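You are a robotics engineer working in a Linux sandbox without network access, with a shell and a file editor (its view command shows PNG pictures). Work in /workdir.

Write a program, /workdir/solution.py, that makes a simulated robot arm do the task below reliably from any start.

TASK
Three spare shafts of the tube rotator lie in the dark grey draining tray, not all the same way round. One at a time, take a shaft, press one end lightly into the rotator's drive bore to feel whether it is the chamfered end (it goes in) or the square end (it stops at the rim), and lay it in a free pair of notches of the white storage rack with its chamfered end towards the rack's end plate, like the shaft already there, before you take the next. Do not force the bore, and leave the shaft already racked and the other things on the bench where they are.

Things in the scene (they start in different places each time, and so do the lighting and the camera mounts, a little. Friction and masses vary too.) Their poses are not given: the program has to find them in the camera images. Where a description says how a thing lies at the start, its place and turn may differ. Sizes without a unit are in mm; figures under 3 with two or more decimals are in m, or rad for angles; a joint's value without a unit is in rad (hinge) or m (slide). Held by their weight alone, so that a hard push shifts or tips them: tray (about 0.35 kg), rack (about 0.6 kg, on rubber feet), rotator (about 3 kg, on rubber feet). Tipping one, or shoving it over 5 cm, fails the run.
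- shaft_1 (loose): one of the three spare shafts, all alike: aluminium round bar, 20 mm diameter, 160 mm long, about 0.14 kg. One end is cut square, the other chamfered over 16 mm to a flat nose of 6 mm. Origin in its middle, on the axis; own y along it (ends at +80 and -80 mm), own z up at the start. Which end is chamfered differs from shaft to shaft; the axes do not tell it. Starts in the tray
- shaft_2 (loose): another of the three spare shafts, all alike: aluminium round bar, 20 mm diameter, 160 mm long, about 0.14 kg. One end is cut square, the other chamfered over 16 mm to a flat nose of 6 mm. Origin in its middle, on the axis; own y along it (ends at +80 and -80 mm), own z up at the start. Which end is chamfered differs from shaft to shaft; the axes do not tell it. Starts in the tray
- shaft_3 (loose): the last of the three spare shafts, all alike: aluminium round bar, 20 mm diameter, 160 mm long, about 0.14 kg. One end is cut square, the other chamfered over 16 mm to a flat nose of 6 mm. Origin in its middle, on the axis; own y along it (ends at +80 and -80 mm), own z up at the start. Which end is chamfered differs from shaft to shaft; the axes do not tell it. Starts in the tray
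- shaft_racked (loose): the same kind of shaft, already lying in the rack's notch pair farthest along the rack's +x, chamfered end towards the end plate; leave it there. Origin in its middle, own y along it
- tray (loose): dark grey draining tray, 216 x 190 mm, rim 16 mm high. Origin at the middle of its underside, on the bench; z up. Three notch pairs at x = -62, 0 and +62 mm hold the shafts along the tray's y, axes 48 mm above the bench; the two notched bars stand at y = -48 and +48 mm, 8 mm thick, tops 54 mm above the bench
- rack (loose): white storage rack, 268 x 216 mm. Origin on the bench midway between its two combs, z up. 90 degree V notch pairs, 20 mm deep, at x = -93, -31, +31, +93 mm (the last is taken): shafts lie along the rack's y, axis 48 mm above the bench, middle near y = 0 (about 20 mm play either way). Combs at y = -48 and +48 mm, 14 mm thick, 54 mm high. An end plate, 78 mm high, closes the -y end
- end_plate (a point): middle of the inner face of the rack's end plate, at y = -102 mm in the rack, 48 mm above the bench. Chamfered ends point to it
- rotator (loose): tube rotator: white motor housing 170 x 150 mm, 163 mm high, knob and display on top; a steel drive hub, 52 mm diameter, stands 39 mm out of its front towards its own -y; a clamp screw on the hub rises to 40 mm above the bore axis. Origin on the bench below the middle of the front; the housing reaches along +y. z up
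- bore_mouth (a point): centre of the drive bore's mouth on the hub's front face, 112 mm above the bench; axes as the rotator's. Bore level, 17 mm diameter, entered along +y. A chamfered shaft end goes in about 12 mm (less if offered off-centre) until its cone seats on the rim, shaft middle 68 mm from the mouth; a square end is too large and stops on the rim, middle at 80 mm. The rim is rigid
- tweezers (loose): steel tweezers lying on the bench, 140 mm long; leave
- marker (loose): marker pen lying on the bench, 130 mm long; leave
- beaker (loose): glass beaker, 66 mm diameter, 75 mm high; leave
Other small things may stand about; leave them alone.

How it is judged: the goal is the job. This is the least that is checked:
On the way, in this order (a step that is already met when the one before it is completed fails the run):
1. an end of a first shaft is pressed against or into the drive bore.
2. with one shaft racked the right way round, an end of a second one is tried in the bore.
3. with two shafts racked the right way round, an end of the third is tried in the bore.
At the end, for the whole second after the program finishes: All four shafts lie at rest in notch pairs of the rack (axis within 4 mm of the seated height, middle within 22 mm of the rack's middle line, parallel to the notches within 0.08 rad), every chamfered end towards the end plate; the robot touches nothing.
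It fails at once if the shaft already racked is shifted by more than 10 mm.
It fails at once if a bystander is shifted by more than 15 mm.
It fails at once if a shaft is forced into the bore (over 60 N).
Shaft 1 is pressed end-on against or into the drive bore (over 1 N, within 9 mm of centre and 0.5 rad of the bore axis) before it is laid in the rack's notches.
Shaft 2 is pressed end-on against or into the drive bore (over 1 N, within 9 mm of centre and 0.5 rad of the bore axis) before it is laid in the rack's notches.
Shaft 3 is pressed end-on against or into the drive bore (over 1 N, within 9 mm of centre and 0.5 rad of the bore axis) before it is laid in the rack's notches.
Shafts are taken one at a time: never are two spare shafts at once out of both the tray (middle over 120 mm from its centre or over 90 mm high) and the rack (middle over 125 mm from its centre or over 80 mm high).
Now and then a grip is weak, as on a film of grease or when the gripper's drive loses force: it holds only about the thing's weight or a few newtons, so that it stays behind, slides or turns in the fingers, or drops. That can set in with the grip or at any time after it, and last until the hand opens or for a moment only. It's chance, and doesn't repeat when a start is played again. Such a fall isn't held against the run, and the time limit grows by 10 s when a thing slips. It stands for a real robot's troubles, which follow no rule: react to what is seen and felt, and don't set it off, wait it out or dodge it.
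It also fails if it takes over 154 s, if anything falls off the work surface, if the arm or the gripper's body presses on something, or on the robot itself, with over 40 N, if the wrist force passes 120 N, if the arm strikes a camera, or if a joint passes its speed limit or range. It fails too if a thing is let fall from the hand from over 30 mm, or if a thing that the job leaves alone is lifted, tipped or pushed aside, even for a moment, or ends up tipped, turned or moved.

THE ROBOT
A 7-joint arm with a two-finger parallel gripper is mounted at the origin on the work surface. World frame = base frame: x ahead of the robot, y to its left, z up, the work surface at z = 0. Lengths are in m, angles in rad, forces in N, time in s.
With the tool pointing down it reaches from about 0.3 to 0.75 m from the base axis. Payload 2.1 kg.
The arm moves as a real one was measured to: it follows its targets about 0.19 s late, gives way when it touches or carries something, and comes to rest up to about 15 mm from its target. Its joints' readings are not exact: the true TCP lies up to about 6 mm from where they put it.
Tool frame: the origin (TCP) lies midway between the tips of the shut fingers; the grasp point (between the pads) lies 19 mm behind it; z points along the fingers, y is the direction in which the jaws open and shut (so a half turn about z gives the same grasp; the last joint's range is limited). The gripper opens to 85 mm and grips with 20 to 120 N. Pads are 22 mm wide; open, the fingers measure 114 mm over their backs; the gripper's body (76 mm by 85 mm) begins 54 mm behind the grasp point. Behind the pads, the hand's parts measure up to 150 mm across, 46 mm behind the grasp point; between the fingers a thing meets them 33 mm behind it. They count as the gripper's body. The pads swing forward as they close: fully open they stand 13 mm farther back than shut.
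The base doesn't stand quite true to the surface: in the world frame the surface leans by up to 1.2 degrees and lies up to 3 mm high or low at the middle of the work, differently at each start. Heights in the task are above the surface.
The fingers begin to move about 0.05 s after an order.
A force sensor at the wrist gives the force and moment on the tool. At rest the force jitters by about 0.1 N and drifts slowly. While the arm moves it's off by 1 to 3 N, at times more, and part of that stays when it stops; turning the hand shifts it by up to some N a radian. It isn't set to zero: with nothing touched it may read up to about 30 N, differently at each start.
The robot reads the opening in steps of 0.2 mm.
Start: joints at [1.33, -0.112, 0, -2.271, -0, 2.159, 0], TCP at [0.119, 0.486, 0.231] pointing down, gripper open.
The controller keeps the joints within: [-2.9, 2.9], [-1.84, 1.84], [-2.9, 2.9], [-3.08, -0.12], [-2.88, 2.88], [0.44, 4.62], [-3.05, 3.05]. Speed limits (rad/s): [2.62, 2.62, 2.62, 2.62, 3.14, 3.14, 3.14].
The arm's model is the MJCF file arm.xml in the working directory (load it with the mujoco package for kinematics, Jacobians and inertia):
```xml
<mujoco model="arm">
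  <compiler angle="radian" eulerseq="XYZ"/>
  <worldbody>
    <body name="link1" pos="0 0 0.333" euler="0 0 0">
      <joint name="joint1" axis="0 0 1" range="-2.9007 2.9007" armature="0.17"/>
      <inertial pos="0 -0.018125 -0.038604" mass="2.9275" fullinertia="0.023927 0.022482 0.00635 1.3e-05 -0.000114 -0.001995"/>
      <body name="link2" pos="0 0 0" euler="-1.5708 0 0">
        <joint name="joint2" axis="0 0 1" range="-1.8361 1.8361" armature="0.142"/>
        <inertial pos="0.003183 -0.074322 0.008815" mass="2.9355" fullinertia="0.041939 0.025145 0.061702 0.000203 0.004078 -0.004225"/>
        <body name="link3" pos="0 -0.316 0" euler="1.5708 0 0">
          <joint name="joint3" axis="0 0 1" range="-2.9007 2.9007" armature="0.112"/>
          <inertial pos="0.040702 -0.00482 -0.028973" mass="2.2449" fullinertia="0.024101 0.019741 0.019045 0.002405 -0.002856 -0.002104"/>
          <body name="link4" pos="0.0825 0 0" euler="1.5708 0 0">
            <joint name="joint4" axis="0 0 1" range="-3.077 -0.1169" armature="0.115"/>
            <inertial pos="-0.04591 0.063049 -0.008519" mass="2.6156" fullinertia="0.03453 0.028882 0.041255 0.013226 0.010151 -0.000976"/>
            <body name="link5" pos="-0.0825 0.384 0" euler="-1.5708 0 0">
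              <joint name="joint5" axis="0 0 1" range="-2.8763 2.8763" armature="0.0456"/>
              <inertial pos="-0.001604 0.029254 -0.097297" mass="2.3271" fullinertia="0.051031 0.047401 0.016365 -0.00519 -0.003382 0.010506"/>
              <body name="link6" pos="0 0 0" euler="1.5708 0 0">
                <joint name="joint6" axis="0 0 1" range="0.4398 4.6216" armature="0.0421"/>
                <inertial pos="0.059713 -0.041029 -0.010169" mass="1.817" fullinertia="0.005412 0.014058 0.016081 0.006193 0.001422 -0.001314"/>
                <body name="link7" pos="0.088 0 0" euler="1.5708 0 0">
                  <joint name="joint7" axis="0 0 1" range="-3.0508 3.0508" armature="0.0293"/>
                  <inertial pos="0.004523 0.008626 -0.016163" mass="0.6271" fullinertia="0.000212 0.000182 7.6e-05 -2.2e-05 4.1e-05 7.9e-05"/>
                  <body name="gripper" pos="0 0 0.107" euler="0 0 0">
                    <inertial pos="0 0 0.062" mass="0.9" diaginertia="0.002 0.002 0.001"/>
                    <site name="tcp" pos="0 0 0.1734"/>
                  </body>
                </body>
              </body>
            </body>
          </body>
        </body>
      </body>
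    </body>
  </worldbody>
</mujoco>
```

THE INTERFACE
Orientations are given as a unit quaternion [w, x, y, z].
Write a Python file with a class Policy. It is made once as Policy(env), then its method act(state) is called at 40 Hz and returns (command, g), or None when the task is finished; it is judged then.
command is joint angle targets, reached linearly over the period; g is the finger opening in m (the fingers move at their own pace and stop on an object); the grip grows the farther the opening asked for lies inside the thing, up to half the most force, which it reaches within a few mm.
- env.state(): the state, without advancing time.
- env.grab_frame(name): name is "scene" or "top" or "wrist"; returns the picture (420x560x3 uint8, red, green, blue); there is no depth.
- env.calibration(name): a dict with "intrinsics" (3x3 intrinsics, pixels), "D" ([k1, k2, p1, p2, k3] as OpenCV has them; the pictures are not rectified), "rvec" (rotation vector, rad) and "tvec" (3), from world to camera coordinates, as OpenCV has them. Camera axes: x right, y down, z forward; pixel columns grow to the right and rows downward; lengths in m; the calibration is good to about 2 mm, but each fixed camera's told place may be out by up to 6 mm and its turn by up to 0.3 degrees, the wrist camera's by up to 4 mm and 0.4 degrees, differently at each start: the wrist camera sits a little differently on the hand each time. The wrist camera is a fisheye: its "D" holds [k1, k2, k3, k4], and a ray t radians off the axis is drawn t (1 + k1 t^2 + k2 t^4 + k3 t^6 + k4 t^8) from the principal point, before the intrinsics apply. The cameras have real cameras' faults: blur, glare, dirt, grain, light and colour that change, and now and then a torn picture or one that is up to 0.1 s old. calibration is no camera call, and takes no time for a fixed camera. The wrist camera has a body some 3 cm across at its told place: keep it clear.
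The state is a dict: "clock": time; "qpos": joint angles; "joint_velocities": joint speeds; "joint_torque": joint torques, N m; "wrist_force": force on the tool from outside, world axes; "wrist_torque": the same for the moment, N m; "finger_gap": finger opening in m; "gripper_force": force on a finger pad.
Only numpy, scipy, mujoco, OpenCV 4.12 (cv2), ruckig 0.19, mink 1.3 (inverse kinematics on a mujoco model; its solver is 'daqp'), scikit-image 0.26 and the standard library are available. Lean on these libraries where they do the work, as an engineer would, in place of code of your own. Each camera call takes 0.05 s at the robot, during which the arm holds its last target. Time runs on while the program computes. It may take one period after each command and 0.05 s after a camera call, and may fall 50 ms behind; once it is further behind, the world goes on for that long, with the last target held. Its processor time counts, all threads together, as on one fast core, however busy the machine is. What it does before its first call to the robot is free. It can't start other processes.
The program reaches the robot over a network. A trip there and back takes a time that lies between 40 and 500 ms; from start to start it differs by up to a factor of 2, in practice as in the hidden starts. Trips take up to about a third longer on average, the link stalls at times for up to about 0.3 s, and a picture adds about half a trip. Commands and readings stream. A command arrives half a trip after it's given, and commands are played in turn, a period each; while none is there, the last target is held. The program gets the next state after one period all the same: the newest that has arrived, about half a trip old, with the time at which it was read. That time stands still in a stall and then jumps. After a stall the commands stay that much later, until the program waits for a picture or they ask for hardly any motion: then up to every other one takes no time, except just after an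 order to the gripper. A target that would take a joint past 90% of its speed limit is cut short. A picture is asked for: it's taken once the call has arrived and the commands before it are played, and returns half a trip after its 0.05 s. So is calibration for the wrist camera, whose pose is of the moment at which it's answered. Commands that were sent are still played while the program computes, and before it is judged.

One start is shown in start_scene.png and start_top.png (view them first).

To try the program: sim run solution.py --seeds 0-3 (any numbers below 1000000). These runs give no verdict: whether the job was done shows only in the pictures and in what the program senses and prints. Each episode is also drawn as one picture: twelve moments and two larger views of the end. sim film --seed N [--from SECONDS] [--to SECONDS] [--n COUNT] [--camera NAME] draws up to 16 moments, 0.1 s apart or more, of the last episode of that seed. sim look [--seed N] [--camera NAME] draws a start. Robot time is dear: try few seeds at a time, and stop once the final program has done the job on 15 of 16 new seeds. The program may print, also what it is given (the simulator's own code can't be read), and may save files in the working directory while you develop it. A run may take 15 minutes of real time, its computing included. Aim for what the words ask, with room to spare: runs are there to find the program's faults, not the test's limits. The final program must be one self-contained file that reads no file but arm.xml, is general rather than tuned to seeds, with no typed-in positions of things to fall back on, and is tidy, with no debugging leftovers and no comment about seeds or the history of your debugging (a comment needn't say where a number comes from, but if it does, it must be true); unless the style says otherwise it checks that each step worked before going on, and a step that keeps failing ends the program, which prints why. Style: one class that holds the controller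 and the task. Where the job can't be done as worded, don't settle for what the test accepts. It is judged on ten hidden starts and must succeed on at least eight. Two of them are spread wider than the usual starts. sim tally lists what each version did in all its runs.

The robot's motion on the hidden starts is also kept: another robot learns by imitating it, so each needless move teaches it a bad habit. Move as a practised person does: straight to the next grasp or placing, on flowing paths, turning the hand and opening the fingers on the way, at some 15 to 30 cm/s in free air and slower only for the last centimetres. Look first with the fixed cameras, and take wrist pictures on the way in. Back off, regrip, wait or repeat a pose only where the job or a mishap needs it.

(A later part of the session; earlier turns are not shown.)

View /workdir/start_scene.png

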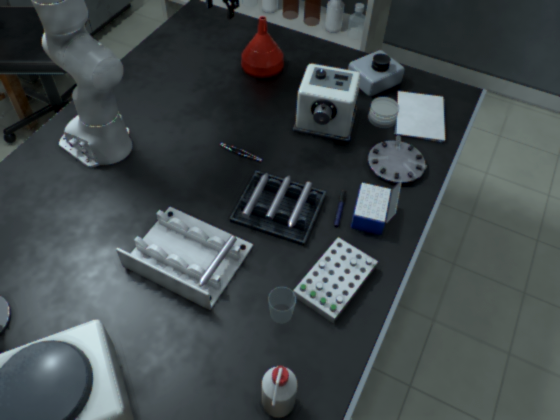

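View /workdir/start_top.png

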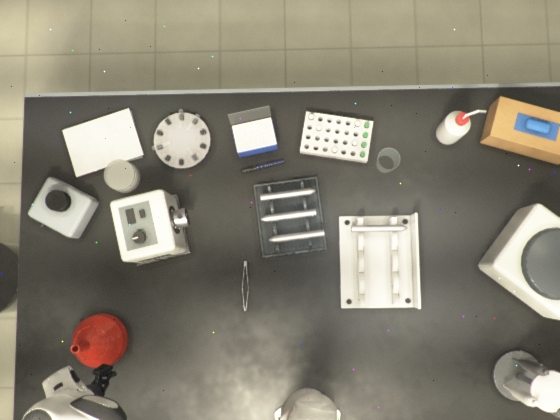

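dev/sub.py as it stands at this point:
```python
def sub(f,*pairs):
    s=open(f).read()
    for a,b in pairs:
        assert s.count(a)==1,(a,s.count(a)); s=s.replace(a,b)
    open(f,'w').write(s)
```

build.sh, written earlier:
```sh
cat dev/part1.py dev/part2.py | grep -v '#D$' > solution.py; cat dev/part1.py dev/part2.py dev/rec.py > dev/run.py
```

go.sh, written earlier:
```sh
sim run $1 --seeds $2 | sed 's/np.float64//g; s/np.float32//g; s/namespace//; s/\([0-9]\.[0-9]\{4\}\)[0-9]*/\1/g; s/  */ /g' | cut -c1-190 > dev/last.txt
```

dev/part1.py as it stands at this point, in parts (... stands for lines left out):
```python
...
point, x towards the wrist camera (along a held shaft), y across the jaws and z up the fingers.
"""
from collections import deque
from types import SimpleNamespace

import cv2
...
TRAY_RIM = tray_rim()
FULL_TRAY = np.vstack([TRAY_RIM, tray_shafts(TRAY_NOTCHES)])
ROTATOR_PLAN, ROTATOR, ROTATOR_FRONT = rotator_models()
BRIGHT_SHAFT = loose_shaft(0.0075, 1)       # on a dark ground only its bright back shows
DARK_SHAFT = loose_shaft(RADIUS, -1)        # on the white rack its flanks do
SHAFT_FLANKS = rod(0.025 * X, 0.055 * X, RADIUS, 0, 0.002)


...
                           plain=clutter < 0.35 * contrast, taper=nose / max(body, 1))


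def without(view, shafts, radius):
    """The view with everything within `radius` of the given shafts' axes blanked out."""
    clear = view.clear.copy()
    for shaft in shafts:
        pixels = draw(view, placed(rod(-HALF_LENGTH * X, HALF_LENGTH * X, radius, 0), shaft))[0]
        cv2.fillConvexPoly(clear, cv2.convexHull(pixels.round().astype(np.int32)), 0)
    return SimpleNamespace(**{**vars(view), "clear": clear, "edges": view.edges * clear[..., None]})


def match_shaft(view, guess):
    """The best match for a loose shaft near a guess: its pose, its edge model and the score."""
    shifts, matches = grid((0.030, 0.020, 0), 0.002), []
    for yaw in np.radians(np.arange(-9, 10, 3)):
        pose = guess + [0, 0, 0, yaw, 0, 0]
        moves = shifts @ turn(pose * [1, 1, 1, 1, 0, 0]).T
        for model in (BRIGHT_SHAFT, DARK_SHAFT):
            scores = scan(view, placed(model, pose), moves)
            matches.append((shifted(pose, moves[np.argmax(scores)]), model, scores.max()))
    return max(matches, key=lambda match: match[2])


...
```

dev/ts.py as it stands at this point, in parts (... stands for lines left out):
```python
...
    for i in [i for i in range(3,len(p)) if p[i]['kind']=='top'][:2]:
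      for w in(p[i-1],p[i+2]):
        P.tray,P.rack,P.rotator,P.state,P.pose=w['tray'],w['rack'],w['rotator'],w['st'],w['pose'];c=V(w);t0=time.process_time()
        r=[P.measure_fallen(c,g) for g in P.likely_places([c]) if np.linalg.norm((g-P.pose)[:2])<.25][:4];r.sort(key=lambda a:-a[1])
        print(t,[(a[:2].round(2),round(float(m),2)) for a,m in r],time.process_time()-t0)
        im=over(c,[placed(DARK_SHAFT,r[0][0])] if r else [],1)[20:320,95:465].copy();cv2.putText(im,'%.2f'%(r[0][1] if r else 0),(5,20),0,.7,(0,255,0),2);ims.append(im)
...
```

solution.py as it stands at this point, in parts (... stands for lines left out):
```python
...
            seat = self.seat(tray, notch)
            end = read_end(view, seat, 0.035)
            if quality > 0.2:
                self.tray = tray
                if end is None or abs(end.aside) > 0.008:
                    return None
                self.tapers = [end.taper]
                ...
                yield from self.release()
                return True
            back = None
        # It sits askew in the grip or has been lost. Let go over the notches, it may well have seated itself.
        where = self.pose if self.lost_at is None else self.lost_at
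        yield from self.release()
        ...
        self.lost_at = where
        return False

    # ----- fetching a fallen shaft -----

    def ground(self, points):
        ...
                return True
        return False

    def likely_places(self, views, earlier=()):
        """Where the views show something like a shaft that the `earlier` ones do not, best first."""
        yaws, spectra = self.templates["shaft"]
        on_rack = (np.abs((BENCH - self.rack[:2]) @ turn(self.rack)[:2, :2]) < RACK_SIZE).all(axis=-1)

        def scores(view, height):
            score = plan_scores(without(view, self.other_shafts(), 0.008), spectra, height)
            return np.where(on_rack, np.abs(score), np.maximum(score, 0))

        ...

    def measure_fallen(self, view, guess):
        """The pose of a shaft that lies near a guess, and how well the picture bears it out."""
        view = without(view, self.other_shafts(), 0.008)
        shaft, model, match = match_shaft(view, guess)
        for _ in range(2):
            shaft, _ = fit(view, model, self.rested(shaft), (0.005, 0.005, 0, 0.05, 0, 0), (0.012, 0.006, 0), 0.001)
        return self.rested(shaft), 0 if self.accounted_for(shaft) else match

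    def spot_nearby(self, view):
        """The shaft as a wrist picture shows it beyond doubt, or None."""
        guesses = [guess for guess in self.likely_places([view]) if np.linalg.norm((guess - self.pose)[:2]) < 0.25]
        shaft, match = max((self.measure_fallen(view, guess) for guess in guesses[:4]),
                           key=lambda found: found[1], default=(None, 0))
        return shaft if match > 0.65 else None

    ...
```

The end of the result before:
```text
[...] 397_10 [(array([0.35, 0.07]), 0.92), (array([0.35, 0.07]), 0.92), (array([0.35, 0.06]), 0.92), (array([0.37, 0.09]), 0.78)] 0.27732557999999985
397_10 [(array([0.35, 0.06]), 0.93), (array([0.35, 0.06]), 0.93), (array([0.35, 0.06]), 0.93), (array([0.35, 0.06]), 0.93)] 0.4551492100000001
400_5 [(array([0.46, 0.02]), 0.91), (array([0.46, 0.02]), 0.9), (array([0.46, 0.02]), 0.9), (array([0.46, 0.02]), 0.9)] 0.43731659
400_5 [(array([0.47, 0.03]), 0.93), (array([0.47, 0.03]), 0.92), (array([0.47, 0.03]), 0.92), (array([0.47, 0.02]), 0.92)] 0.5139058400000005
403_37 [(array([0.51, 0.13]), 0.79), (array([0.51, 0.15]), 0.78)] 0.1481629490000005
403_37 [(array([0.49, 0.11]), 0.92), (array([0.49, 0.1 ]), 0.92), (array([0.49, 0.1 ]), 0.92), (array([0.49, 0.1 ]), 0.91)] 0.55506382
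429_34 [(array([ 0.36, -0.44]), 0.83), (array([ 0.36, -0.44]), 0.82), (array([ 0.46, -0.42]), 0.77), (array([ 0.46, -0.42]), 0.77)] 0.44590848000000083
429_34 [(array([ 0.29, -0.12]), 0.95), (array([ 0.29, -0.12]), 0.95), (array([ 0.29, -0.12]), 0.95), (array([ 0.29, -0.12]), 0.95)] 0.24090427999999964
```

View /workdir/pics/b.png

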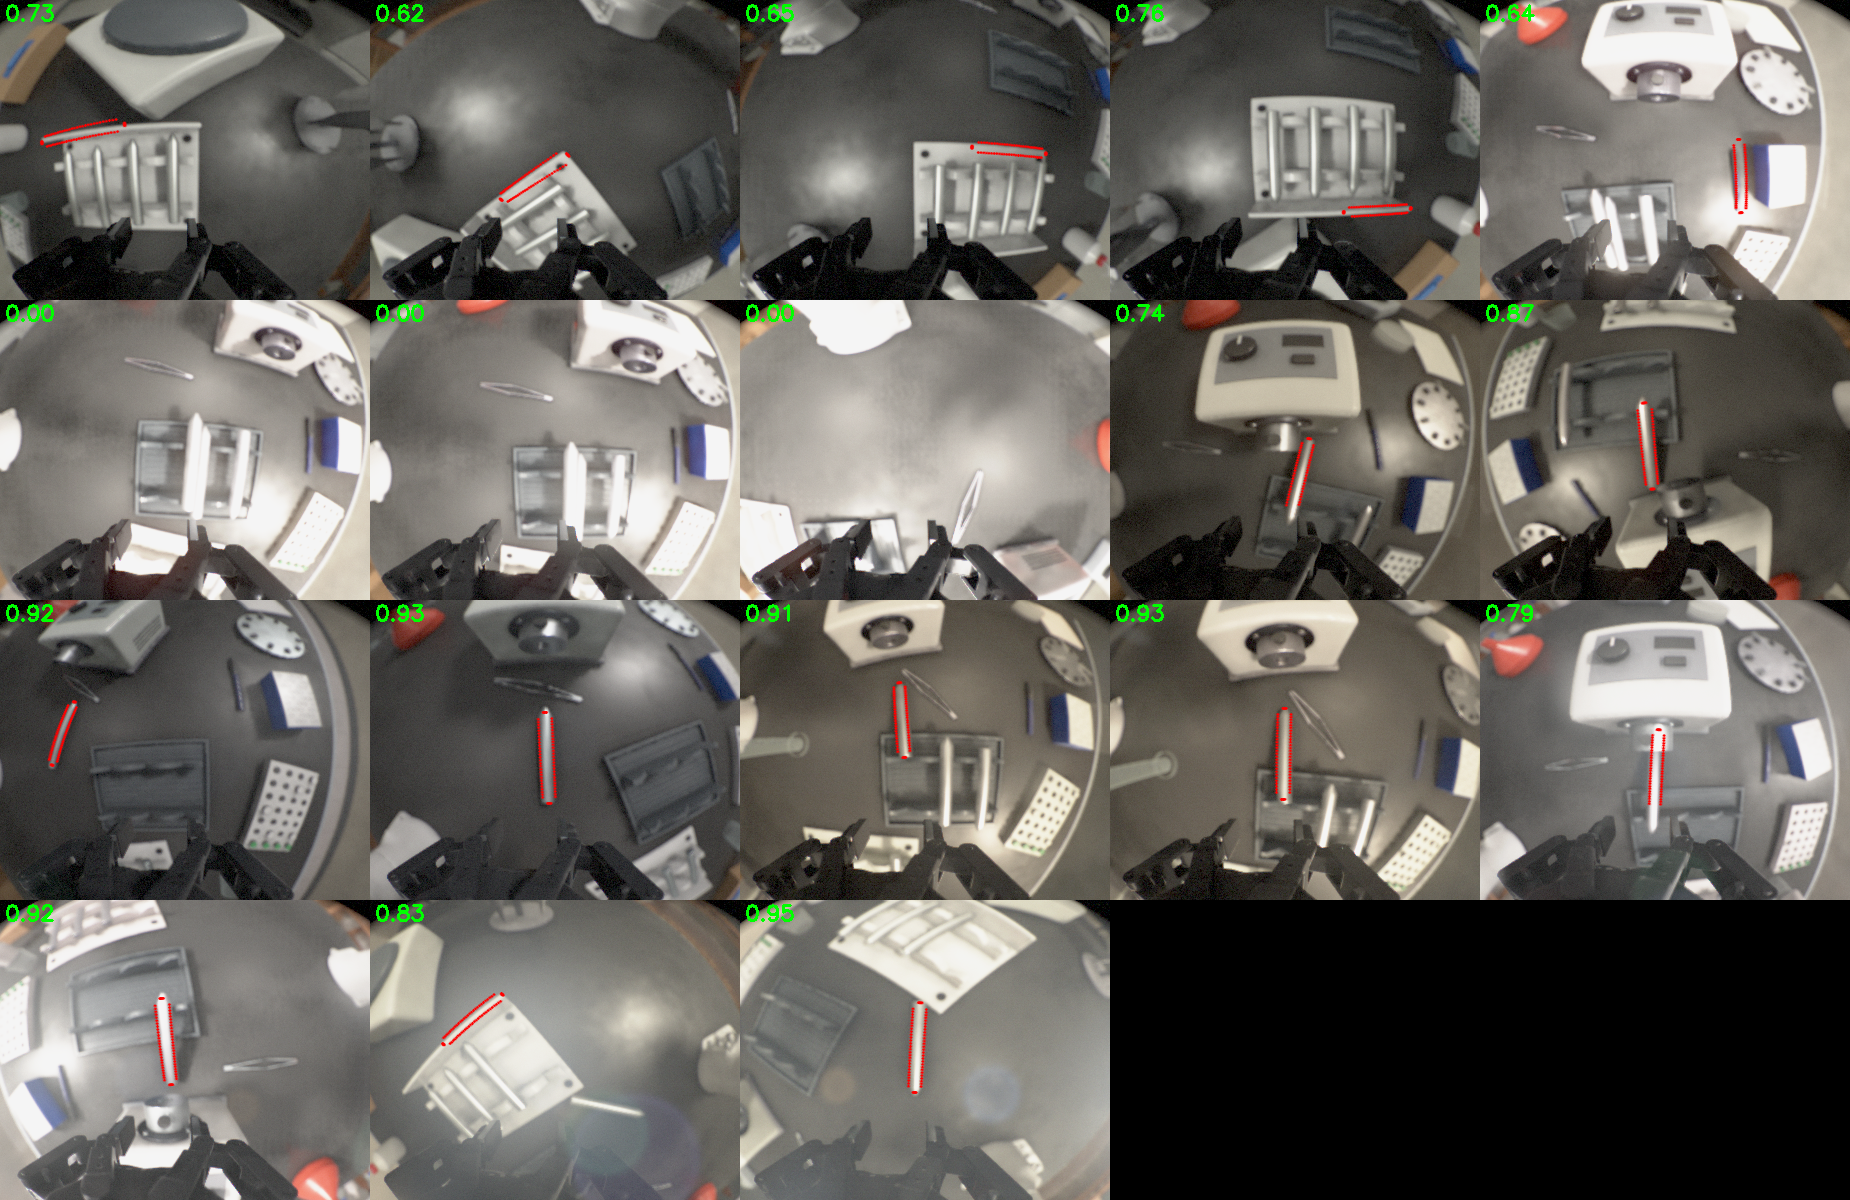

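```bash
cd /workdir; python - <<'E'
import sys;sys.path.insert(0,'dev')
from sub import sub
sub('dev/part1.py',
('''def without(view, shafts, radius):
    """The view with everything within `radius` of the given shafts' axes blanked out."""
    clear = view.clear.copy()
''','''def without(view, shafts, radius, outlines=()):
    """The view with everything within `radius` of the given shafts' axes blanked out, and the edges
    of the given placed models."""
    clear = view.clear.copy()
    for model in outlines:
        for pixel in draw(view, model)[0].round().astype(int):
            cv2.circle(clear, pixel, 4, 0, -1)
'''),
('''def match_shaft(view, guess):
    """The best match for a loose shaft near a guess: its pose, its edge model and the score."""''','''def match_shaft(view, guess, models):
    """The best match for a loose shaft near a guess: its pose, its edge model and the score."""'''),
('for model in (BRIGHT_SHAFT, DARK_SHAFT):','for model in models:'))
sub('dev/part2.py',
('''    def likely_places(self, views, earlier=()):''','''    def on_rack(self, places):
        return (np.abs((places - self.rack[:2]) @ turn(self.rack)[:2, :2]) < RACK_SIZE).all(axis=-1)

    def unexplained(self, view):
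        return without(view, self.other_shafts(), 0.008, [placed(RACK, self.rack)])

    def likely_places(self, views, earlier=(), within=np.inf):'''),
('''        on_rack = (np.abs((BENCH - self.rack[:2]) @ turn(self.rack)[:2, :2]) < RACK_SIZE).all(axis=-1)
''','''        on_rack, in_range = self.on_rack(BENCH), np.linalg.norm(BENCH - self.lost_at[:2], axis=-1) < within
'''),
('plan_scores(without(view, self.other_shafts(), 0.008), spectra, height)','plan_scores(self.unexplained(view), spectra, height) * in_range'),
('''        view = without(view, self.other_shafts(), 0.008)
        shaft, model, match = match_shaft(view, guess)
''','''        whole, view = without(view, self.other_shafts(), 0.011), self.unexplained(view)
        shaft, model, match = match_shaft(view, guess, [BRIGHT_SHAFT] + [DARK_SHAFT] * int(self.on_rack(guess[:2])))
        match /= max(draw(whole, placed(model, shaft))[2].mean(), 0.65)     # a neighbour may hide one flank
'''),
('''        guesses = [guess for guess in self.likely_places([view]) if np.linalg.norm((guess - self.pose)[:2]) < 0.25]
''','''        guesses = self.likely_places([view], within=0.18)
'''),
('''                self.tray = tray
''','''                if not self.hub_seen:       # the fixed cameras are out by much the same for all three
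                    error = (tray - self.tray)[:3]
                    self.rack, self.rotator = shifted(self.rack, error), shifted(self.rotator, error)
                self.tray = tray
'''))
sub('dev/ts.py',("for g in P.likely_places([c]) if np.linalg.norm((g-P.pose)[:2])<.25]","for g in P.likely_places([c],within=.18)]"),("c=V(w);","c=V(w);P.lost_at=P.pose;"))
E
sh dev/build.sh; OMP_NUM_THREADS=1 python dev/ts.py | cut -c1-200
```

View /workdir/pics/b.png

```text
425_38 [(array([ 0.37, -0.41]), 0.78), (array([ 0.37, -0.41]), 0.77), (array([ 0.37, -0.41]), 0.77), (array([ 0.37, -0.41]), 0.77)] 0.44798404000000003
425_38 [(array([ 0.35, -0.38]), 0.48), (array([ 0.34, -0.33]), 0.41), (array([ 0.34, -0.33]), 0.4), (array([ 0.15, -0.4 ]), 0.23)] 0.293452399
425_38 [(array([ 0.35, -0.37]), 0.67), (array([ 0.35, -0.37]), 0.66), (array([ 0.34, -0.36]), 0.66), (array([ 0.35, -0.37]), 0.63)] 0.4776398500000001
425_38 [(array([ 0.36, -0.41]), 0.46), (array([ 0.36, -0.41]), 0.46), (array([ 0.35, -0.4 ]), 0.45), (array([ 0.36, -0.36]), 0.38)] 0.42808544999999976
414_24 [(array([0.74, 0.11]), 0.65), (array([0.74, 0.11]), 0.64), (array([0.74, 0.11]), 0.64), (array([0.74, 0.11]), 0.64)] 0.3076087900000002
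414_24 [(array([0.5, 0. ]), 0.8), (array([0.5, 0. ]), 0.8), (array([0.49, 0.02]), 0.78), (array([0.5, 0. ]), 0.64)] 0.36505995
414_24 [(array([0.49, 0.07]), 0.5), (array([0.49, 0.07]), 0.48), (array([0.52, 0.07]), 0.48), (array([0.49, 0.07]), 0.45)] 0.31513374999999977
414_24 [(array([0.31, 0.21]), 0.34), (array([0.31, 0.21]), 0.33), (array([0.31, 0.21]), 0.33), (array([0.31, 0.21]), 0.31)] 0.36607065000000016
424_38 [(array([0.53, 0.13]), 0.91), (array([0.53, 0.13]), 0.91), (array([0.53, 0.13]), 0.91), (array([0.53, 0.13]), 0.9)] 0.3387806600000003
424_38 [(array([0.53, 0.14]), 0.87), (array([0.53, 0.14]), 0.87), (array([0.53, 0.14]), 0.87), (array([0.53, 0.14]), 0.87)] 0.36060537000000004
397_10 [(array([ 0.77, -0.08]), 0.8), (array([ 0.77, -0.08]), 0.79), (array([ 0.77, -0.08]), 0.79), (array([ 0.77, -0.07]), 0.64)] 0.3393090090000008
397_10 [(array([0.35, 0.06]), 0.93), (array([0.35, 0.06]), 0.93), (array([0.35, 0.06]), 0.93), (array([0.35, 0.06]), 0.93)] 0.3524761700000001
400_5 [(array([0.46, 0.02]), 0.91), (array([0.46, 0.02]), 0.9), (array([0.46, 0.02]), 0.9), (array([0.46, 0.02]), 0.9)] 0.44226348000000026
400_5 [(array([0.47, 0.03]), 0.93), (array([0.47, 0.03]), 0.92), (array([0.47, 0.03]), 0.92), (array([0.47, 0.02]), 0.92)] 0.45201327000000013
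403_37 [(array([0.51, 0.15]), 0.86), (array([0.51, 0.15]), 0.85), (array([0.51, 0.15]), 0.85), (array([0.51, 0.13]), 0.79)] 0.2928502799999997
403_37 [(array([0.49, 0.11]), 0.92), (array([0.49, 0.1 ]), 0.92), (array([0.49, 0.1 ]), 0.92), (array([0.49, 0.1 ]), 0.91)] 0.43472162000000036
429_34 [(array([ 0.29, -0.12]), 0.97), (array([ 0.29, -0.12]), 0.97), (array([ 0.29, -0.12]), 0.96), (array([ 0.29, -0.12]), 0.94)] 0.3951695199999996
429_34 [(array([ 0.29, -0.12]), 0.95), (array([ 0.29, -0.12]), 0.95), (array([ 0.29, -0.12]), 0.95), (array([ 0.29, -0.12]), 0.95)] 0.37561263
```

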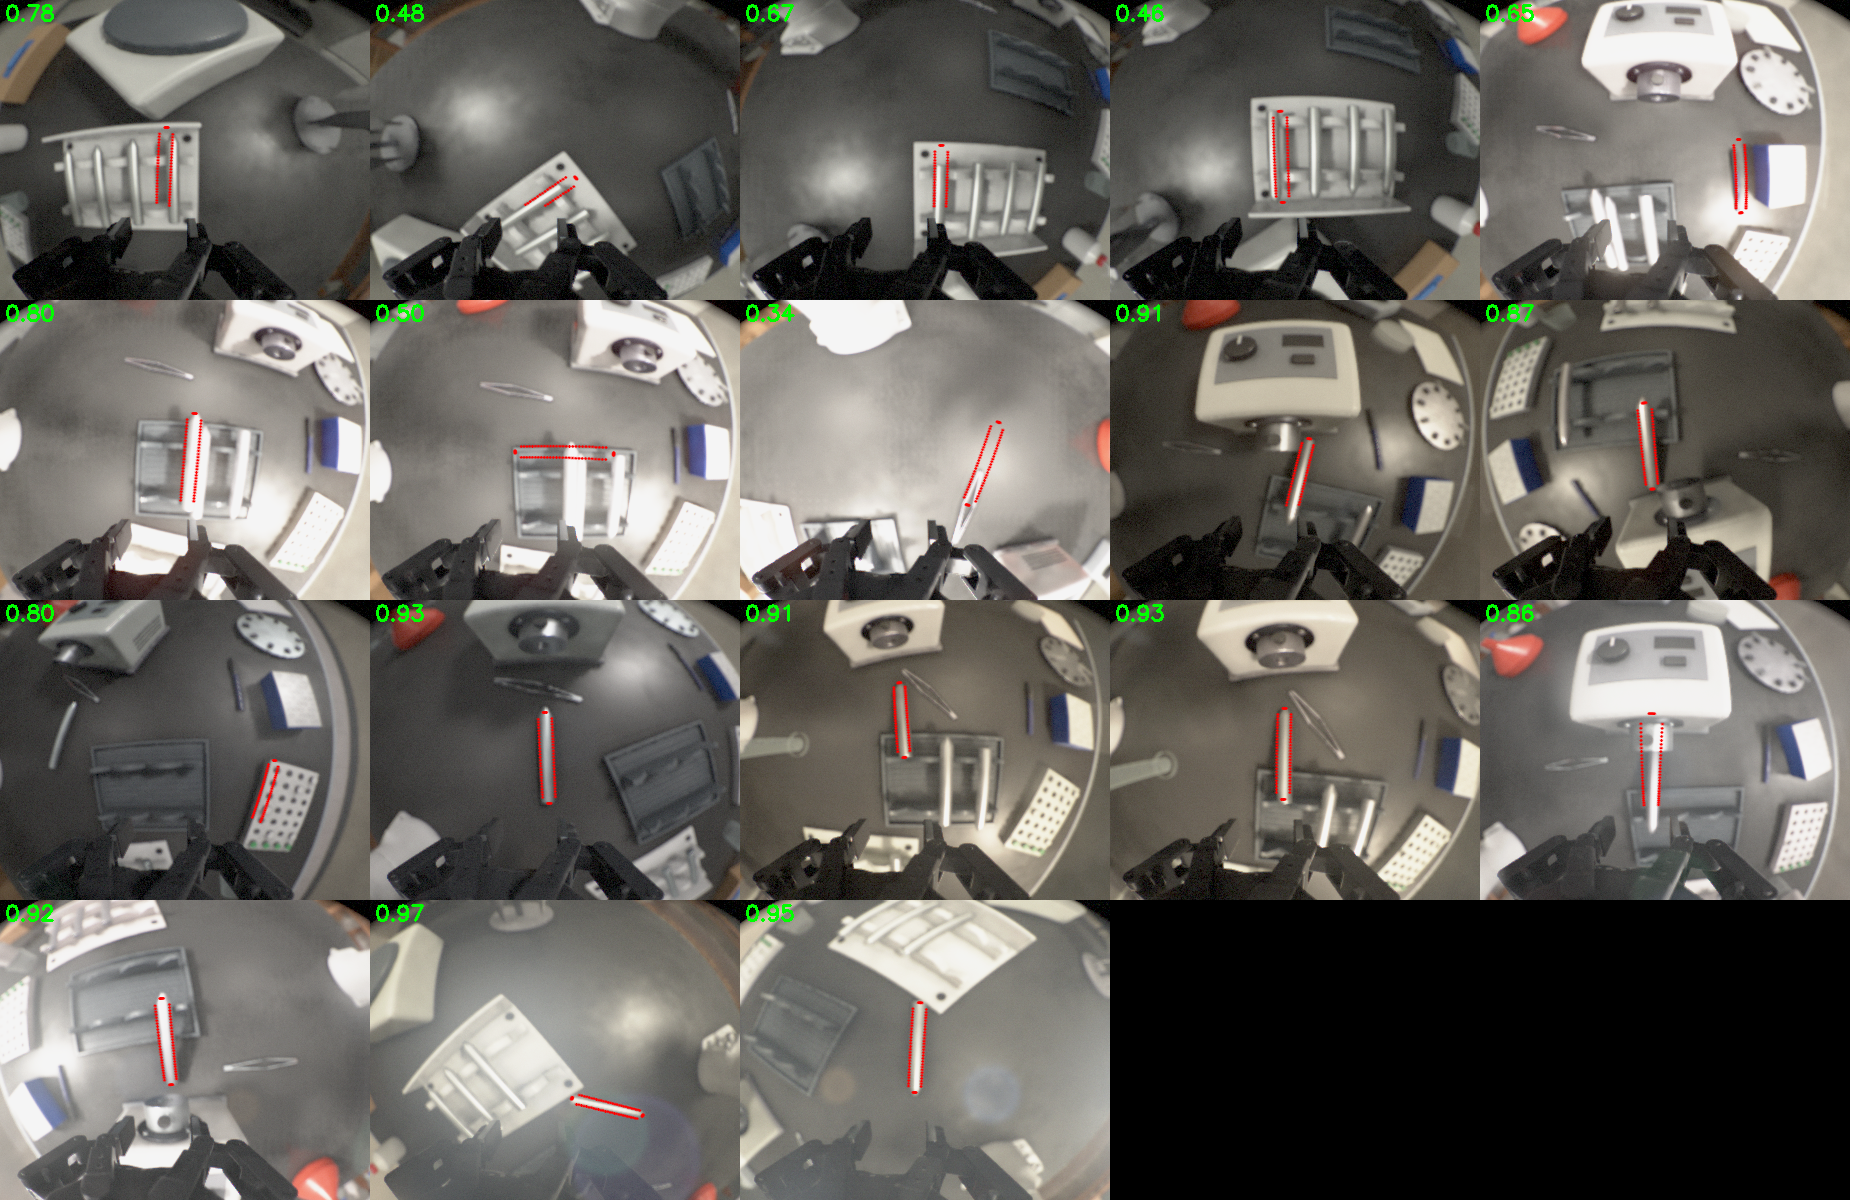

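```bash
cd /workdir; python - <<'E'
import sys;sys.path.insert(0,'dev')
from sub import sub
sub('dev/part1.py',
('''BRIGHT_SHAFT = loose_shaft(0.0075, 1)       # on a dark ground only its bright back shows
DARK_SHAFT = loose_shaft(RADIUS, -1)        # on the white rack its flanks do
''','''SHAFT_ON_DARK = loose_shaft(0.0075, 1)                                          # only its bright back shows
SHAFT_ON_WHITE = np.vstack([loose_shaft(RADIUS, -1), rod(-0.070 * X, 0.070 * X, 0.004, 1, 0.005)])
'''))
s=open('dev/part2.py').read()
s=s.replace("[BRIGHT_SHAFT] + [DARK_SHAFT] * int(self.on_rack(guess[:2]))","SHAFT_ON_WHITE if self.on_rack(guess[:2]) else SHAFT_ON_DARK").replace('BRIGHT_SHAFT','SHAFT_ON_DARK')
a=s.index("        # It sits askew in the grip");b=s.index("    # ----- fetching")
s=s[:a]+'''        # It sat askew in the grip or was lost. Let go over the notches, it may have seated itself: feel for it.
        self.lost_at = self.pose if self.lost_at is None else self.lost_at
        yield from self.release()
        offset = self.lost_at - self.above_slot(slot, flipped)
        if np.linalg.norm(offset[:2]) < 0.02 and abs(offset[3]) < 0.2:
            seat = self.seat(self.rack, slot, flipped)
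            yield from self.follow(stroke(shifted(self.hand_for(seat, np.zeros(6)), 0.03 * Z) - self.pose, NEAR))
            if (yield from self.grasp(seat)):
                self.lost_at = None
                yield from self.release()
        return self.lost_at is None

'''+s[b:]
open('dev/part2.py','w').write(s)
sub('dev/part2.py',
('''        shaft, model, match = match_shaft(view, guess, SHAFT_ON_WHITE if self.on_rack(guess[:2]) else SHAFT_ON_DARK)
''','''        model = SHAFT_ON_WHITE if self.on_rack(guess[:2]) else SHAFT_ON_DARK
        shaft, match = match_shaft(view, model, guess)
'''),
('''        guesses = self.likely_places([view], within=0.18)
''','''        def is_new(guess):
            on_tray = np.linalg.norm((guess - self.tray)[:2]) < 0.12
            return on_tray or self.on_rack(guess[:2]) or match_shaft(self.first_views[0], SHAFT_ON_DARK, guess)[1] < 0.4

        guesses = islice(filter(is_new, self.likely_places([view], within=0.18)), 4)
'''),('for guess in guesses[:4]),\n                           key','for guess in guesses),\n                           key'))
sub('dev/part1.py',('from types','from itertools import islice\nfrom types'),
('''def match_shaft(view, guess, models):
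    """The best match for a loose shaft near a guess: its pose, its edge model and the score."""''','''def match_shaft(view, model, guess):
    """The pose near a guess at which a loose shaft's model fits best, and the score."""'''),
('''        for model in models:
            scores = scan(view, placed(model, pose), moves)
            matches.append((shifted(pose, moves[np.argmax(scores)]), model, scores.max()))
    return max(matches, key=lambda match: match[2])''','''        scores = scan(view, placed(model, pose), moves)
        matches.append((shifted(pose, moves[np.argmax(scores)]), scores.max()))
    return max(matches, key=lambda match: match[1])'''))
sub('dev/ts.py',('DARK_SHAFT','loose_shaft(.01,1)'),("r.sort(key=lambda a:-a[1])","r.sort(key=lambda a:-a[1]);print('   old',[round(float(match_shaft(V(p[0]),SHAFT_ON_DARK,a)[1]),2) for a,m in r[:1]],end=' ')"))
E
sh dev/build.sh; OMP_NUM_THREADS=1 python dev/ts.py | cut -c1-100;  sh dev/build.sh 1; sh dev/go.sh dev/rundrop.py 30-37; grep -v "survey\|flanks\| tray \| rotator \|drawn\|printed" dev/last.txt
```

```text
   old [0.49] 425_38 [(array([ 0.35, -0.42]), 0.5), (array([ 0.35, -0.42]), 0.49), (array([ 0.35, -0
   old [0.27] 425_38 [(array([ 0.35, -0.4 ]), 0.38), (array([ 0.34, -0.33]), 0.24), (array([ 0.15, -
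   old [0.47] 425_38 [(array([ 0.35, -0.4 ]), 0.44), (array([ 0.35, -0.4 ]), 0.44), (array([ 0.35, -
   old [0.46] 425_38 [(array([ 0.35, -0.4 ]), 0.59), (array([ 0.35, -0.4 ]), 0.55), (array([ 0.35, -
   old [0.47] 414_24 [(array([0.74, 0.11]), 0.65), (array([0.74, 0.11]), 0.64), (array([0.74, 0.11])
   old [0.98] 414_24 [(array([0.5, 0. ]), 0.8), (array([0.5, 0. ]), 0.8), (array([0.49, 0.02]), 0.78
   old [0.48] 414_24 [(array([0.49, 0.07]), 0.5), (array([0.49, 0.07]), 0.48), (array([0.52, 0.07]),
   old [0.23] 414_24 [(array([0.31, 0.21]), 0.34), (array([0.31, 0.21]), 0.33), (array([0.31, 0.21])
   old [0.51] 424_38 [(array([0.53, 0.13]), 0.91), (array([0.53, 0.13]), 0.91), (array([0.53, 0.13])
   old [0.49] 424_38 [(array([0.53, 0.14]), 0.87), (array([0.53, 0.14]), 0.87), (array([0.53, 0.14])
   old [0.69] 397_10 [(array([ 0.77, -0.08]), 0.8), (array([ 0.77, -0.08]), 0.79), (array([ 0.77, -0
   old [0.06] 397_10 [(array([0.35, 0.06]), 0.93), (array([0.35, 0.06]), 0.93), (array([0.35, 0.06])
   old [0.5] 400_5 [(array([0.46, 0.02]), 0.91), (array([0.46, 0.02]), 0.9), (array([0.46, 0.02]), 0
   old [0.48] 400_5 [(array([0.47, 0.03]), 0.93), (array([0.47, 0.03]), 0.92), (array([0.47, 0.03]),
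   old [0.31] 403_37 [(array([0.51, 0.15]), 0.86), (array([0.51, 0.15]), 0.85), (array([0.51, 0.15])
   old [0.56] 403_37 [(array([0.49, 0.11]), 0.92), (array([0.49, 0.1 ]), 0.92), (array([0.49, 0.1 ])
   old [0.14] 429_34 [(array([ 0.29, -0.12]), 0.97), (array([ 0.29, -0.12]), 0.97), (array([ 0.29, -
   old [0.15] 429_34 [(array([ 0.29, -0.12]), 0.95), (array([ 0.29, -0.12]), 0.95), (array([ 0.29, -
seed 30: ran (49.38 s, 0.39 s of it while the program computed)
 peaks (forces smoothed over 0.04 s; joint_speed as a share of its limit): {'wrist_N': 32.05, 'joint_speed': 0.65}
 PLAN (np.int64(1), (5.9166))
 7.1 grasp [-0.051 0.083 1.045 0.669 -0.666 -0.089] 0.0184 60.5889
 11.3 PROBE [ 0.065 11.257 0.412] [ 0.131 -4.534 0.551] [0.52 0.48]
 15.1 rack [ 462.067 -317.043 -2.6 6169.562 0. 0. ] 0.77
 16.8 LOWER [ 0.74 0.657 -0.119 1.312 -0.51 2.971] 9.0044 7
 22.5 grasp [-0.476 -0.602 0.817 0.819 -0.568 0.698] 0.0184 60.5273
 26.6 PROBE [-0.779 -0.798 -1.555] [-0.088 -9.861 1.166] [0.93 0.98]
 30.0 dropped [ 0.432 -0.316 0.077 1.459 0.002 -0.002]
 32.4 grasp [ 0.365 -0.104 1.36 2.669 2.216 -1.01 ] 0.0183 58.6129
 37.2 grasp [-0.696 -0.344 0.785 1.04 -0.843 0.776] 0.0184 58.3984
 41.5 PROBE [ 0.305 11.317 0.338] [ 0.003 -3.984 -0.06 ] [0.5 0.55]
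 45.9 LOWER [ 1.056 0.012 -1.034 -6.68 -1.168 3.3 ] 9.5564 6
 tag 406_2
seed 31: ran (79.41 s, 0.82 s of it while the program computed)
 peaks (forces smoothed over 0.04 s; joint_speed as a share of its limit): {'wrist_N': 9.4, 'joint_speed': 0.62}
 PLAN (np.int64(0), (1.0620))
 8.3 grasp [-1.466 -0.118 0.467 1.188 1.358 3.091] 0.0183 58.4854
 put back
 10.6 dropped [ 0.639 0.111 0.122 1.879 0.003 -0.007]
 13.9 closer [0.642 0.107 0.02 1.524 0.122 0. ] 0.9075 1.0 False
 13.9 closer [0.642 0.107 0.02 1.524 0.122 0. ] 0.9113 1.0 False
 13.9 closer [0.642 0.107 0.02 1.523 0.122 0. ] 0.9416 1.0 False
 13.9 closer [0.642 0.107 0.02 1.524 0.122 0. ] 0.9228 1.0 False
 13.9 closer [0.642 0.107 0.02 1.523 0.122 0. ] 0.9327 1.0 False
 fallen [0.642 0.107 0.02 1.523 0.122 0. ] [ 0. 0. -0.001 0. 0. 0. ]
 17.0 grasp [ 0.938 -0.328 2.352 1.075 -0.761 -2.91 ] 0.0183 58.3335
 put back
 20.5 LOWER [-1.087 -0.558 -0.716 0.499 1.632 2.932] 5.8523 6
 24.6 grasp [-1.45 -0.911 0.474 1.535 1.498 3.194] 0.0183 59.8328
 29.6 PROBE [-1.691 11.411 0.799] [-0.736 -3.692 0.533] [0.6 0.7]
 33.5 rack [ 468.302 -280.276 0.315 6191.508 0. 0. ] 0.70
 35.6 LOWER [ 2.48 -0.279 -0.444 0.706 -1.234 7.289] 8.4975 5
 42.1 grasp [-1.066 0.276 0.419 -1.763 -0.229 2.128] 0.0183 58.3990
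 put back
 45.7 LOWER [-0.788 -1.022 3.945 0.426 1.217 1.409] 6.0563 26
 50.0 grasp [-0.47 0.152 0.052 1.61 1.299 1.294] 0.0183 58.4903
 55.2 PROBE [-0.51 11.65 0.837] [-0.448 -3.916 -0.104] [0.56 0.66]
 59.7 LOWER [ 2.607 -0.731 -1.168 1.805 -2.594 6.76 ] 7.5241 7
 66.0 grasp [-1.269 -0.408 0.642 0.783 -0.503 1.866] 0.0183 58.4291
 71.1 PROBE [ 0.158 0.119 -1.262] [ 0.377 -9.196 0.368] [0.85 1.13]
 75.7 LOWER [ 2.515 -0.975 -1.903 1.927 3.589 -5.865] 3.8435 9
 tag 404_33
seed 32: ran (75.08 s, 0.68 s of it while the program computed)
 peaks (forces smoothed over 0.04 s; joint_speed as a share of its limit): {'wrist_N': 9.69, 'joint_speed': 0.63}
 PLAN (np.int64(2), (2.2945))
 8.2 grasp [ 0.109 -0.58 1.328 2.475 1.393 -1.42 ] 0.0183 57.9555
 13.8 PROBE [-1.512 -0.625 -0.571] [-0.578 -9.934 0.675] [0.92 0.89]
 18.1 rack [ 431.223 -355.591 3.019 100.94 0. 0. ] 0.83
 20.1 LOWER [ 2.168 0.46 -0.175 3.971 4.714 -3.739] 8.4837 6
 25.3 grasp [-0.058 0.658 0.957 0.908 -0.703 -0.809] 0.0183 59.1570
 30.8 PROBE [-1.072 12.329 0.623] [-0.864 -3.675 1.058] [0.53 0.45]
 35.7 LOWER [ 2.554 0.295 -0.686 0.621 -3.958 4.895] 7.1540 8
 42.0 grasp [ 0.149 -0.847 1.517 0.923 -0.98 0.518] 0.0183 58.4133
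 put back
 46.3 dropped [ 0.61 0.205 0.117 1.878 -0.004 -0. ]
 50.0 closer [0.614 0.229 0.011 1.866 0. 0. ] 0.9673 1.0 False
 50.0 closer [0.611 0.229 0.011 1.9 0. 0. ] 0.9639 1.0 False
 50.0 closer [0.611 0.229 0.011 1.9 0. 0. ] 0.9641 1.0 False
 50.0 closer [0.614 0.23 0.011 1.866 0. 0. ] 0.9675 1.0 False
 50.0 closer [0.611 0.229 0.011 1.9 0. 0. ] 0.9619 1.0 False
 fallen [0.611 0.229 0.011 1.9 0. 0. ] [ 0. 0. -0.011 0. 0. 0. ]
 53.1 grasp [ 0.348 -0.843 1.993 0.929 -1.569 -1.821] 0.0177 60.1714
 put back
 56.9 LOWER [ 0.608 -0.199 -0.468 1.386 1.859 -2.407] 4.6723 8
 60.9 grasp [-0.241 -0.436 0.984 1.729 0.038 0.1 ] 0.0183 58.4376
 66.2 PROBE [-1.205 12.349 0.426] [-0.312 -4.106 0.923] [0.58 0.43]
 71.3 LOWER [ 2.28 2.035 -1.377 1.603 -0.625 2.217] 7.8992 6
 tag 418_17
seed 33: ran (79.25 s, 0.78 s of it while the program computed)
 peaks (forces smoothed over 0.04 s; joint_speed as a share of its limit): {'wrist_N': 26.16, 'joint_speed': 0.68}
 PLAN (np.int64(0), (5.3071))
 7.9 grasp [-0.562 0.027 0.906 0.857 -0.605 0.945] 0.0183 58.5387
 put back
 9.1 dropped [ 0.449 -0.008 0.077 1.23 -0. 0.002]
 13.8 grasp [-0.121 -1.013 0.616 -0.203 -0.823 0.522] 0.0183 60.2617
 18.4 PROBE [ 0.026 -1.78 -2.958] [ 0.376 -11.595 1.993] [0.86 0.99]
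 19.8 dropped [ 0.387 0.111 0.115 1.128 -0.002 -0.001]
 23.6 closer [0.392 0.124 0.009 1.113 0. 0. ] 0.9435 1.0 False
 23.6 closer [0.392 0.124 0.009 1.114 0. 0. ] 0.9429 1.0 False
 23.6 closer [0.392 0.124 0.009 1.114 0. 0. ] 0.9402 1.0 False
 23.6 closer [0.392 0.124 0.009 1.116 0. 0. ] 0.9431 1.0 False
 23.6 closer [0.392 0.124 0.009 1.113 0. 0. ] 0.9447 1.0 False
 fallen [0.392 0.124 0.009 1.113 0. 0. ] [ 0. 0. -0.011 0. 0. 0. ]
 26.7 grasp [ 0.372 -1.427 1.44 1.04 1.142 0.178] 0.0177 59.7644
 put back
 30.0 LOWER [-1.323 0.298 0.355 0.16 0.162 4.831] 7.2717 6
 34.0 grasp [-0.773 -0.41 1.684 0.303 -0.555 2.091] 0.0183 58.4665
 38.7 PROBE [-0.333 0.47 -2.888] [ -0.611 -10.155 1.407] [0.73 1.03]
 42.3 rack [ 551.533 -289.897 -0.491 48.932 0. 0. ] 0.80
 44.3 LOWER [ 1.893 1.143 1.245 1.526 1.621 -5.951] 8.4157 7
 49.5 grasp [-0.504 0.41 0.662 0.269 -0.877 1.369] 0.0183 58.5350
 54.4 PROBE [-1.005 10.743 -0.233] [-0.431 -5.4 1.715] [0.5 0.53]
 59.2 LOWER [ 2.107 0.891 -0.579 1.145 -1.812 6.187] 7.6219 9
 65.6 grasp [-0.65 0.503 0.651 0.298 -0.913 1.486] 0.0184 58.4793
 70.6 PROBE [-0.974 9.591 -0.561] [-0.554 -6.224 2.227] [0.58 0.57]
 75.5 LOWER [ 2.352 0.67 -1.489 1.349 -1.187 6.797] 6.0233 7
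 tag 422_15
seed 34: ran (73.08 s, 0.68 s of it while the program computed)
 peaks (forces smoothed over 0.04 s; joint_speed as a share of its limit): {'wrist_N': 10.54, 'joint_speed': 0.7}
 PLAN (np.int64(1), (3.6635))
 8.3 grasp [ 0.337 0.145 1.3 1.386 0.683 -1.527] 0.0183 59.5620
 13.4 PROBE [-0.5 -1.047 -0.252] [ -0.53 -10.581 0.45 ] [1.13 0.97]
 17.3 rack [ 557.377 -310.795 -1.768 196.753 0. 0. ] 0.76
 19.1 LOWER [ 0.547 0.554 -0.742 2.103 2.403 -2.362] 5.3699 7
 24.2 grasp [-0.554 0.231 0.7 1.511 0.388 0.409] 0.0184 60.2620
 29.1 PROBE [-0.561 12.174 -0.121] [-0.936 -3.762 1.256] [0.62 0.49]
 29.9 dropped [ 0.478 0.217 0.109 1.807 -0. 0.001]
 33.1 closer [0.489 0.186 0.006 1.808 0. 0. ] 0.9509 1.0 False
 33.1 closer [0.488 0.186 0.006 1.778 0. 0. ] 0.9514 1.0 False
 33.1 closer [0.488 0.186 0.006 1.778 0. 0. ] 0.9510 1.0 False
 33.1 closer [0.488 0.186 0.006 1.778 0. 0. ] 0.9510 1.0 False
 33.1 closer [0.488 0.186 0.006 1.778 0. 0. ] 0.9495 1.0 False
 fallen [0.488 0.186 0.006 1.778 0. 0. ] [ 0. 0. -0.011 0. 0. 0. ]
 36.1 grasp [ 1.972 -0.647 2.309 -0.574 -1.047 -3.906] 0.0181 48.9251
 put back
 39.7 LOWER [-0.32 -0.154 0.724 1.335 1.191 1.078] 5.8803 6
 43.7 grasp [-0.68 -0.457 0.664 2.256 0.716 0.656] 0.0184 60.2509
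 48.7 PROBE [-0.592 11.782 -0.082] [-0.542 -3.822 0.684] [0.4 0.48]
 53.2 LOWER [ 0.928 1.275 -0.674 1.594 -0.604 3.138] 6.5148 8
 59.6 grasp [-0.661 0.153 1.077 2.612 0.671 0.08 ] 0.0183 58.5375
 64.6 PROBE [-0.298 11.772 -0.284] [-0.159 -4.217 0.201] [0.48 0.52]
 69.2 LOWER [ 1.106 0.829 -1.594 -0.138 -1.2 2.524] 6.7426 6
 tag 403_30
seed 35: ran (70.33 s, 0.62 s of it while the program computed)
 peaks (forces smoothed over 0.04 s; joint_speed as a share of its limit): {'wrist_N': 9.67, 'joint_speed': 0.7}
 PLAN (np.int64(0), (2.1110))
 6.8 grasp [-0.082 -0.321 1.164 0.783 0.295 -0.718] 0.0184 58.4322
 11.0 dropped [ 0.534 0.237 0.114 1.282 -0.009 -0.006]
 put back
 13.4 closer [0.487 0.223 0.007 1.209 0. 0. ] 0.8855 1.0 False
 13.4 closer [0.487 0.223 0.007 1.209 0. 0. ] 0.8856 1.0 False
 13.4 closer [0.487 0.223 0.007 1.209 0. 0. ] 0.8861 1.0 False
 13.4 closer [0.487 0.223 0.007 1.209 0. 0. ] 0.8788 1.0 False
 15.3 closer [0.487 0.224 0.007 1.21 0. 0. ] 0.8933 1.0 False
 fallen [0.487 0.224 0.007 1.21 0. 0. ] [ 0. 0. -0.011 0. 0. 0. ]
 17.9 grasp [ 4.514 -2.161 4.666 -3.719 -4.287 -6.058] 0.0181 50.0645
 put back
 20.9 LOWER [ 0.501 -1.129 6.467 3.593 -1.001 -2.953] 9.6615 6
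 24.3 grasp [-0.146 -1.101 0.907 0.786 0.246 -0.31 ] 0.0184 58.4307
 28.5 PROBE [-0.418 12.648 0.771] [ 0.138 -4.9 0.707] [0.5 0.49]
 32.5 rack [ 485.061 -303.905 -0.765 209.666 0. 0. ] 0.74
 34.3 LOWER [ 2.782 0.55 -0.829 2.048 -3.242 6.261] 4.5497 7
 39.9 grasp [-0.335 -0.955 0.82 1.852 0.739 -0. ] 0.0184 60.7611
 43.9 PROBE [-0.58 12.782 0.676] [ 0.038 -3.948 1.104] [0.42 0.44]
 48.5 LOWER [ 2.837 0.432 -1.532 1.072 -3.443 5.755] 3.9453 7
 54.2 grasp [-0.578 0.008 0.73 0.421 -0.968 0.215] 0.0184 58.4636
 put back
 55.1 dropped [ 0.579 0.052 0.08 1.812 -0.001 0. ]
 58.6 grasp [-0.312 -0.086 1.16 1.294 0.053 0.599] 0.0184 58.3634
 62.7 PROBE [-0.168 0.167 -1.225] [-0.181 -9.915 0.987] [1.03 0.96]
 67.0 LOWER [ 2.76 -0.073 -1.835 2.684 5.651 -4.078] 2.5009 8
 tag 419_12
seed 36: ran (51.07 s, 0.41 s of it while the program computed)
 peaks (forces smoothed over 0.04 s; joint_speed as a share of its limit): {'wrist_N': 13.33, 'joint_speed': 0.7}
 PLAN (np.int64(2), (6.3383))
 7.0 grasp [-0.682 -1.309 1.01 1.039 0.606 1.294] 0.0183 58.4912
 11.2 PROBE [-0.047 11.599 0.516] [-0.236 -3.798 0.945] [0.66 0.45]
 15.0 rack [ 444.414 -355.038 1.418 193.768 0. 0. ] 0.70
 16.8 LOWER [ 2.163 1.228 -0.663 3.575 -2.122 5.04 ] 5.0375 6
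 22.6 grasp [-0.595 -0.711 1.377 0.539 -1.044 0.35 ] 0.0184 58.4855
 26.8 PROBE [-0.32 -0.391 -0.609] [ -0.11 -10.548 1.087] [1.09 0.83]
 31.3 LOWER [ 2.395 0.608 -0.913 3.268 4.352 -4.798] 4.9273 6
 36.9 grasp [-0.593 -1.024 0.548 1.504 0.458 0.846] 0.0184 58.5400
 41.4 PROBE [ 0.002 11.611 -0.104] [ 0.361 -3.767 -0.396] [0.59 0.39]
 45.0 dropped [ 0.354 -0.367 0.113 4.899 0. 0.002]
 47.6 grasp [1.576 1.865 1.073 1.597 2.656 1.427] 0.0173 60.5114
 tag 421_34
seed 37: ran (127.45 s, 2.28 s of it while the program computed)
 peaks (forces smoothed over 0.04 s; joint_speed as a share of its limit): {'wrist_N': 10.21, 'joint_speed': 0.7}
 PLAN (np.int64(2), (6.0874))
 8.4 grasp [ 0.89 0.463 2.15 2.344 0.367 -1.732] 0.0183 58.4792
 13.5 PROBE [-0.874 11.268 0.39 ] [-0.421 -4.689 0.633] [0.63 0.58]
 17.7 rack [ 502.151 -368.148 -1.852 6150.625 0. 0. ] 0.82
 19.6 LOWER [ 2.716 0.843 -0.97 3.503 -1.62 7.034] 4.3528 7
 25.5 grasp [-0.214 -0.028 0.881 1.343 -0.433 -1.014] 0.0184 58.5020
 30.3 PROBE [-0.554 -1.281 -1.62 ] [-0.393 -9.567 1.097] [1.22 1.18]
 34.9 LOWER [ 2.882 -0.141 -1.58 2.702 3.502 -6.987] 4.8188 7
 40.3 grasp [-0.417 -0.125 0.867 1.353 -0.523 -0.738] 0.0184 58.4020
 45.1 PROBE [-0.297 11.468 0.334] [-0.506 -4.338 0.798] [0.57 0.56]
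 48.6 dropped [ 0.418 -0.335 0.119 4.449 -0.002 0.006]
 52.1 closer [ 0.5 -0.462 0.018 3.011 0. 0. ] 0.3217 -1.0 False
 52.1 closer [ 0.5 -0.462 0.018 3.011 0. 0. ] 0.3191 -1.0 False
 52.1 closer [ 0.483 -0.449 0.049 3.173 0.401 0. ] 0.3377 -1.0 False
 52.1 closer [ 0.494 -0.449 0.052 3.174 0.419 0. ] 0.3292 -1.0 False
 afar [array([ 0.555, -0.135, 0.059, 0.314, 0. , 0. ]), array([ 0.53 , -0.04 , 0.059, 0.314, 0.017, 0. ]), array([ 0.545, -0.1 , 0.009, 0. , 0. , 0. ])]
 62.6 closer [ 0.545 -0.139 0.059 3.402 0. 0. ] 0.5186 1.0 False
 fallen [ 0.545 -0.139 0.059 3.402 0. 0. ] [0 0 0 0 0 0]
 65.7 grasp [0.672 0.685 1.114 1.383 4.598 0.139] 0.0080 2.0765
 69.1 closer [ 0.519 -0.034 0.048 0.096 -0.471 0. ] 0.4875 1.0 False
 69.1 closer [ 0.512 -0.029 0.027 0.328 0.227 0. ] 0.4883 1.0 False
 69.1 closer [ 0.481 -0.031 0.009 0.259 0. 0. ] 0.5286 1.0 False
 69.1 closer [ 0.481 -0.031 0.009 0.259 0. 0. ] 0.4855 1.0 False
 afar [array([ 0.535, -0.19 , 0.021, 0.209, 0. , 0. ]), array([ 0.565, -0.18 , 0.021, 0.209, -0.017, 0. ]), array([ 0.465, -0.04 , 0.016, 0.314, 0.087, 0. ])]
 79.6 closer [ 0.55 -0.181 0.02 3.399 0. 0. ] 0.5477 1.0 False
 fallen [ 0.55 -0.181 0.02 3.399 0. 0. ] [-0.012 0. -0.046 0. 0. 0. ]
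 82.8 grasp [0.629 0.572 1.017 1.513 4.052 0.405] 0.0080 0.0
 86.1 closer [ 0.472 -0.041 0.009 0.259 0. 0. ] 0.7045 1.0 False
 86.1 closer [ 0.528 -0.026 0.009 0.251 -0. 0. ] 0.7078 1.0 False
 86.1 closer [ 0.491 -0.052 0.059 0.259 -0. 0. ] 0.7532 1.0 False
 86.1 closer [ 0.472 -0.04 0.009 0.257 0. 0. ] 0.7084 1.0 False
 88.5 closer [ 0.487 -0.057 0.059 3.398 0. 0. ] 0.5100 1.0 False
 fallen [ 0.487 -0.057 0.059 3.398 0. 0. ] [0 0 0 0 0 0]
 91.7 grasp [ 1.15 0.515 1.375 1.275 4.031 -0.439] 0.0080 2.1372
 95.0 closer [ 0.49 -0.032 0.009 0.267 0. 0. ] 0.5043 1.0 False
 95.0 closer [ 0.555 -0.155 0.009 0.313 0. 0. ] 0.4721 1.0 False
 95.0 closer [ 0.515 -0.157 0.036 0.166 0.349 0. ] 0.4465 1.0 False
 95.0 closer [ 0.509 -0.148 0.058 0.263 0. 0. ] 0.4350 1.0 False
 afar [array([ 0.555, -0.14 , 0.059, 0.314, 0. , 0. ]), array([ 0.57 , -0.18 , 0.021, 0.209, 0. , 0. ]), array([ 0.47 , -0.04 , 0.015, 0.314, 0.07 , 0. ])]
 104.9 closer [ 0.546 -0.143 0.059 3.404 0. 0. ] 0.4936 1.0 False
 fallen [ 0.546 -0.143 0.059 3.404 0. 0. ] [0 0 0 0 0 0]
 108.2 grasp [ 1.14 0.77 1.98 1.533 3.809 -0.285] 0.0080 1.8002
 111.7 closer [ 0.52 -0.041 0.058 0.258 -0. 0. ] 0.5214 1.0 False
 111.7 closer [ 0.52 -0.041 0.058 0.258 -0. 0. ] 0.5169 1.0 False
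 111.7 closer [ 0.5 -0.046 0.058 0.257 -0. 0. ] 0.5124 1.0 False
 111.7 closer [ 0.519 -0.04 0.056 0.076 -0.524 0. ] 0.4832 1.0 False
 afar [array([ 0.52 , -0.03 , 0.009, 0.209, 0. , 0. ]), array([ 0.48 , -0.04 , 0.009, 0.314, 0. , 0. ]), array([ 0.555, -0.14 , 0.059, 0.314, 0. , 0. ])]
 121.7 closer [ 0.53 -0.022 0.009 3.39 0. 0. ] 0.5793 1.0 False
 fallen [ 0.53 -0.022 0.016 3.39 0.087 0. ] [ 0.024 0. -0.052 0. 0. 0. ]
 124.8 grasp [ 1.046 -0.113 1.636 0.679 3.441 1.09 ] 0.0080 0.0
 Giving up: a shaft could not be taken, tried and racked in six attempts
 tag 401_34
8 run
```

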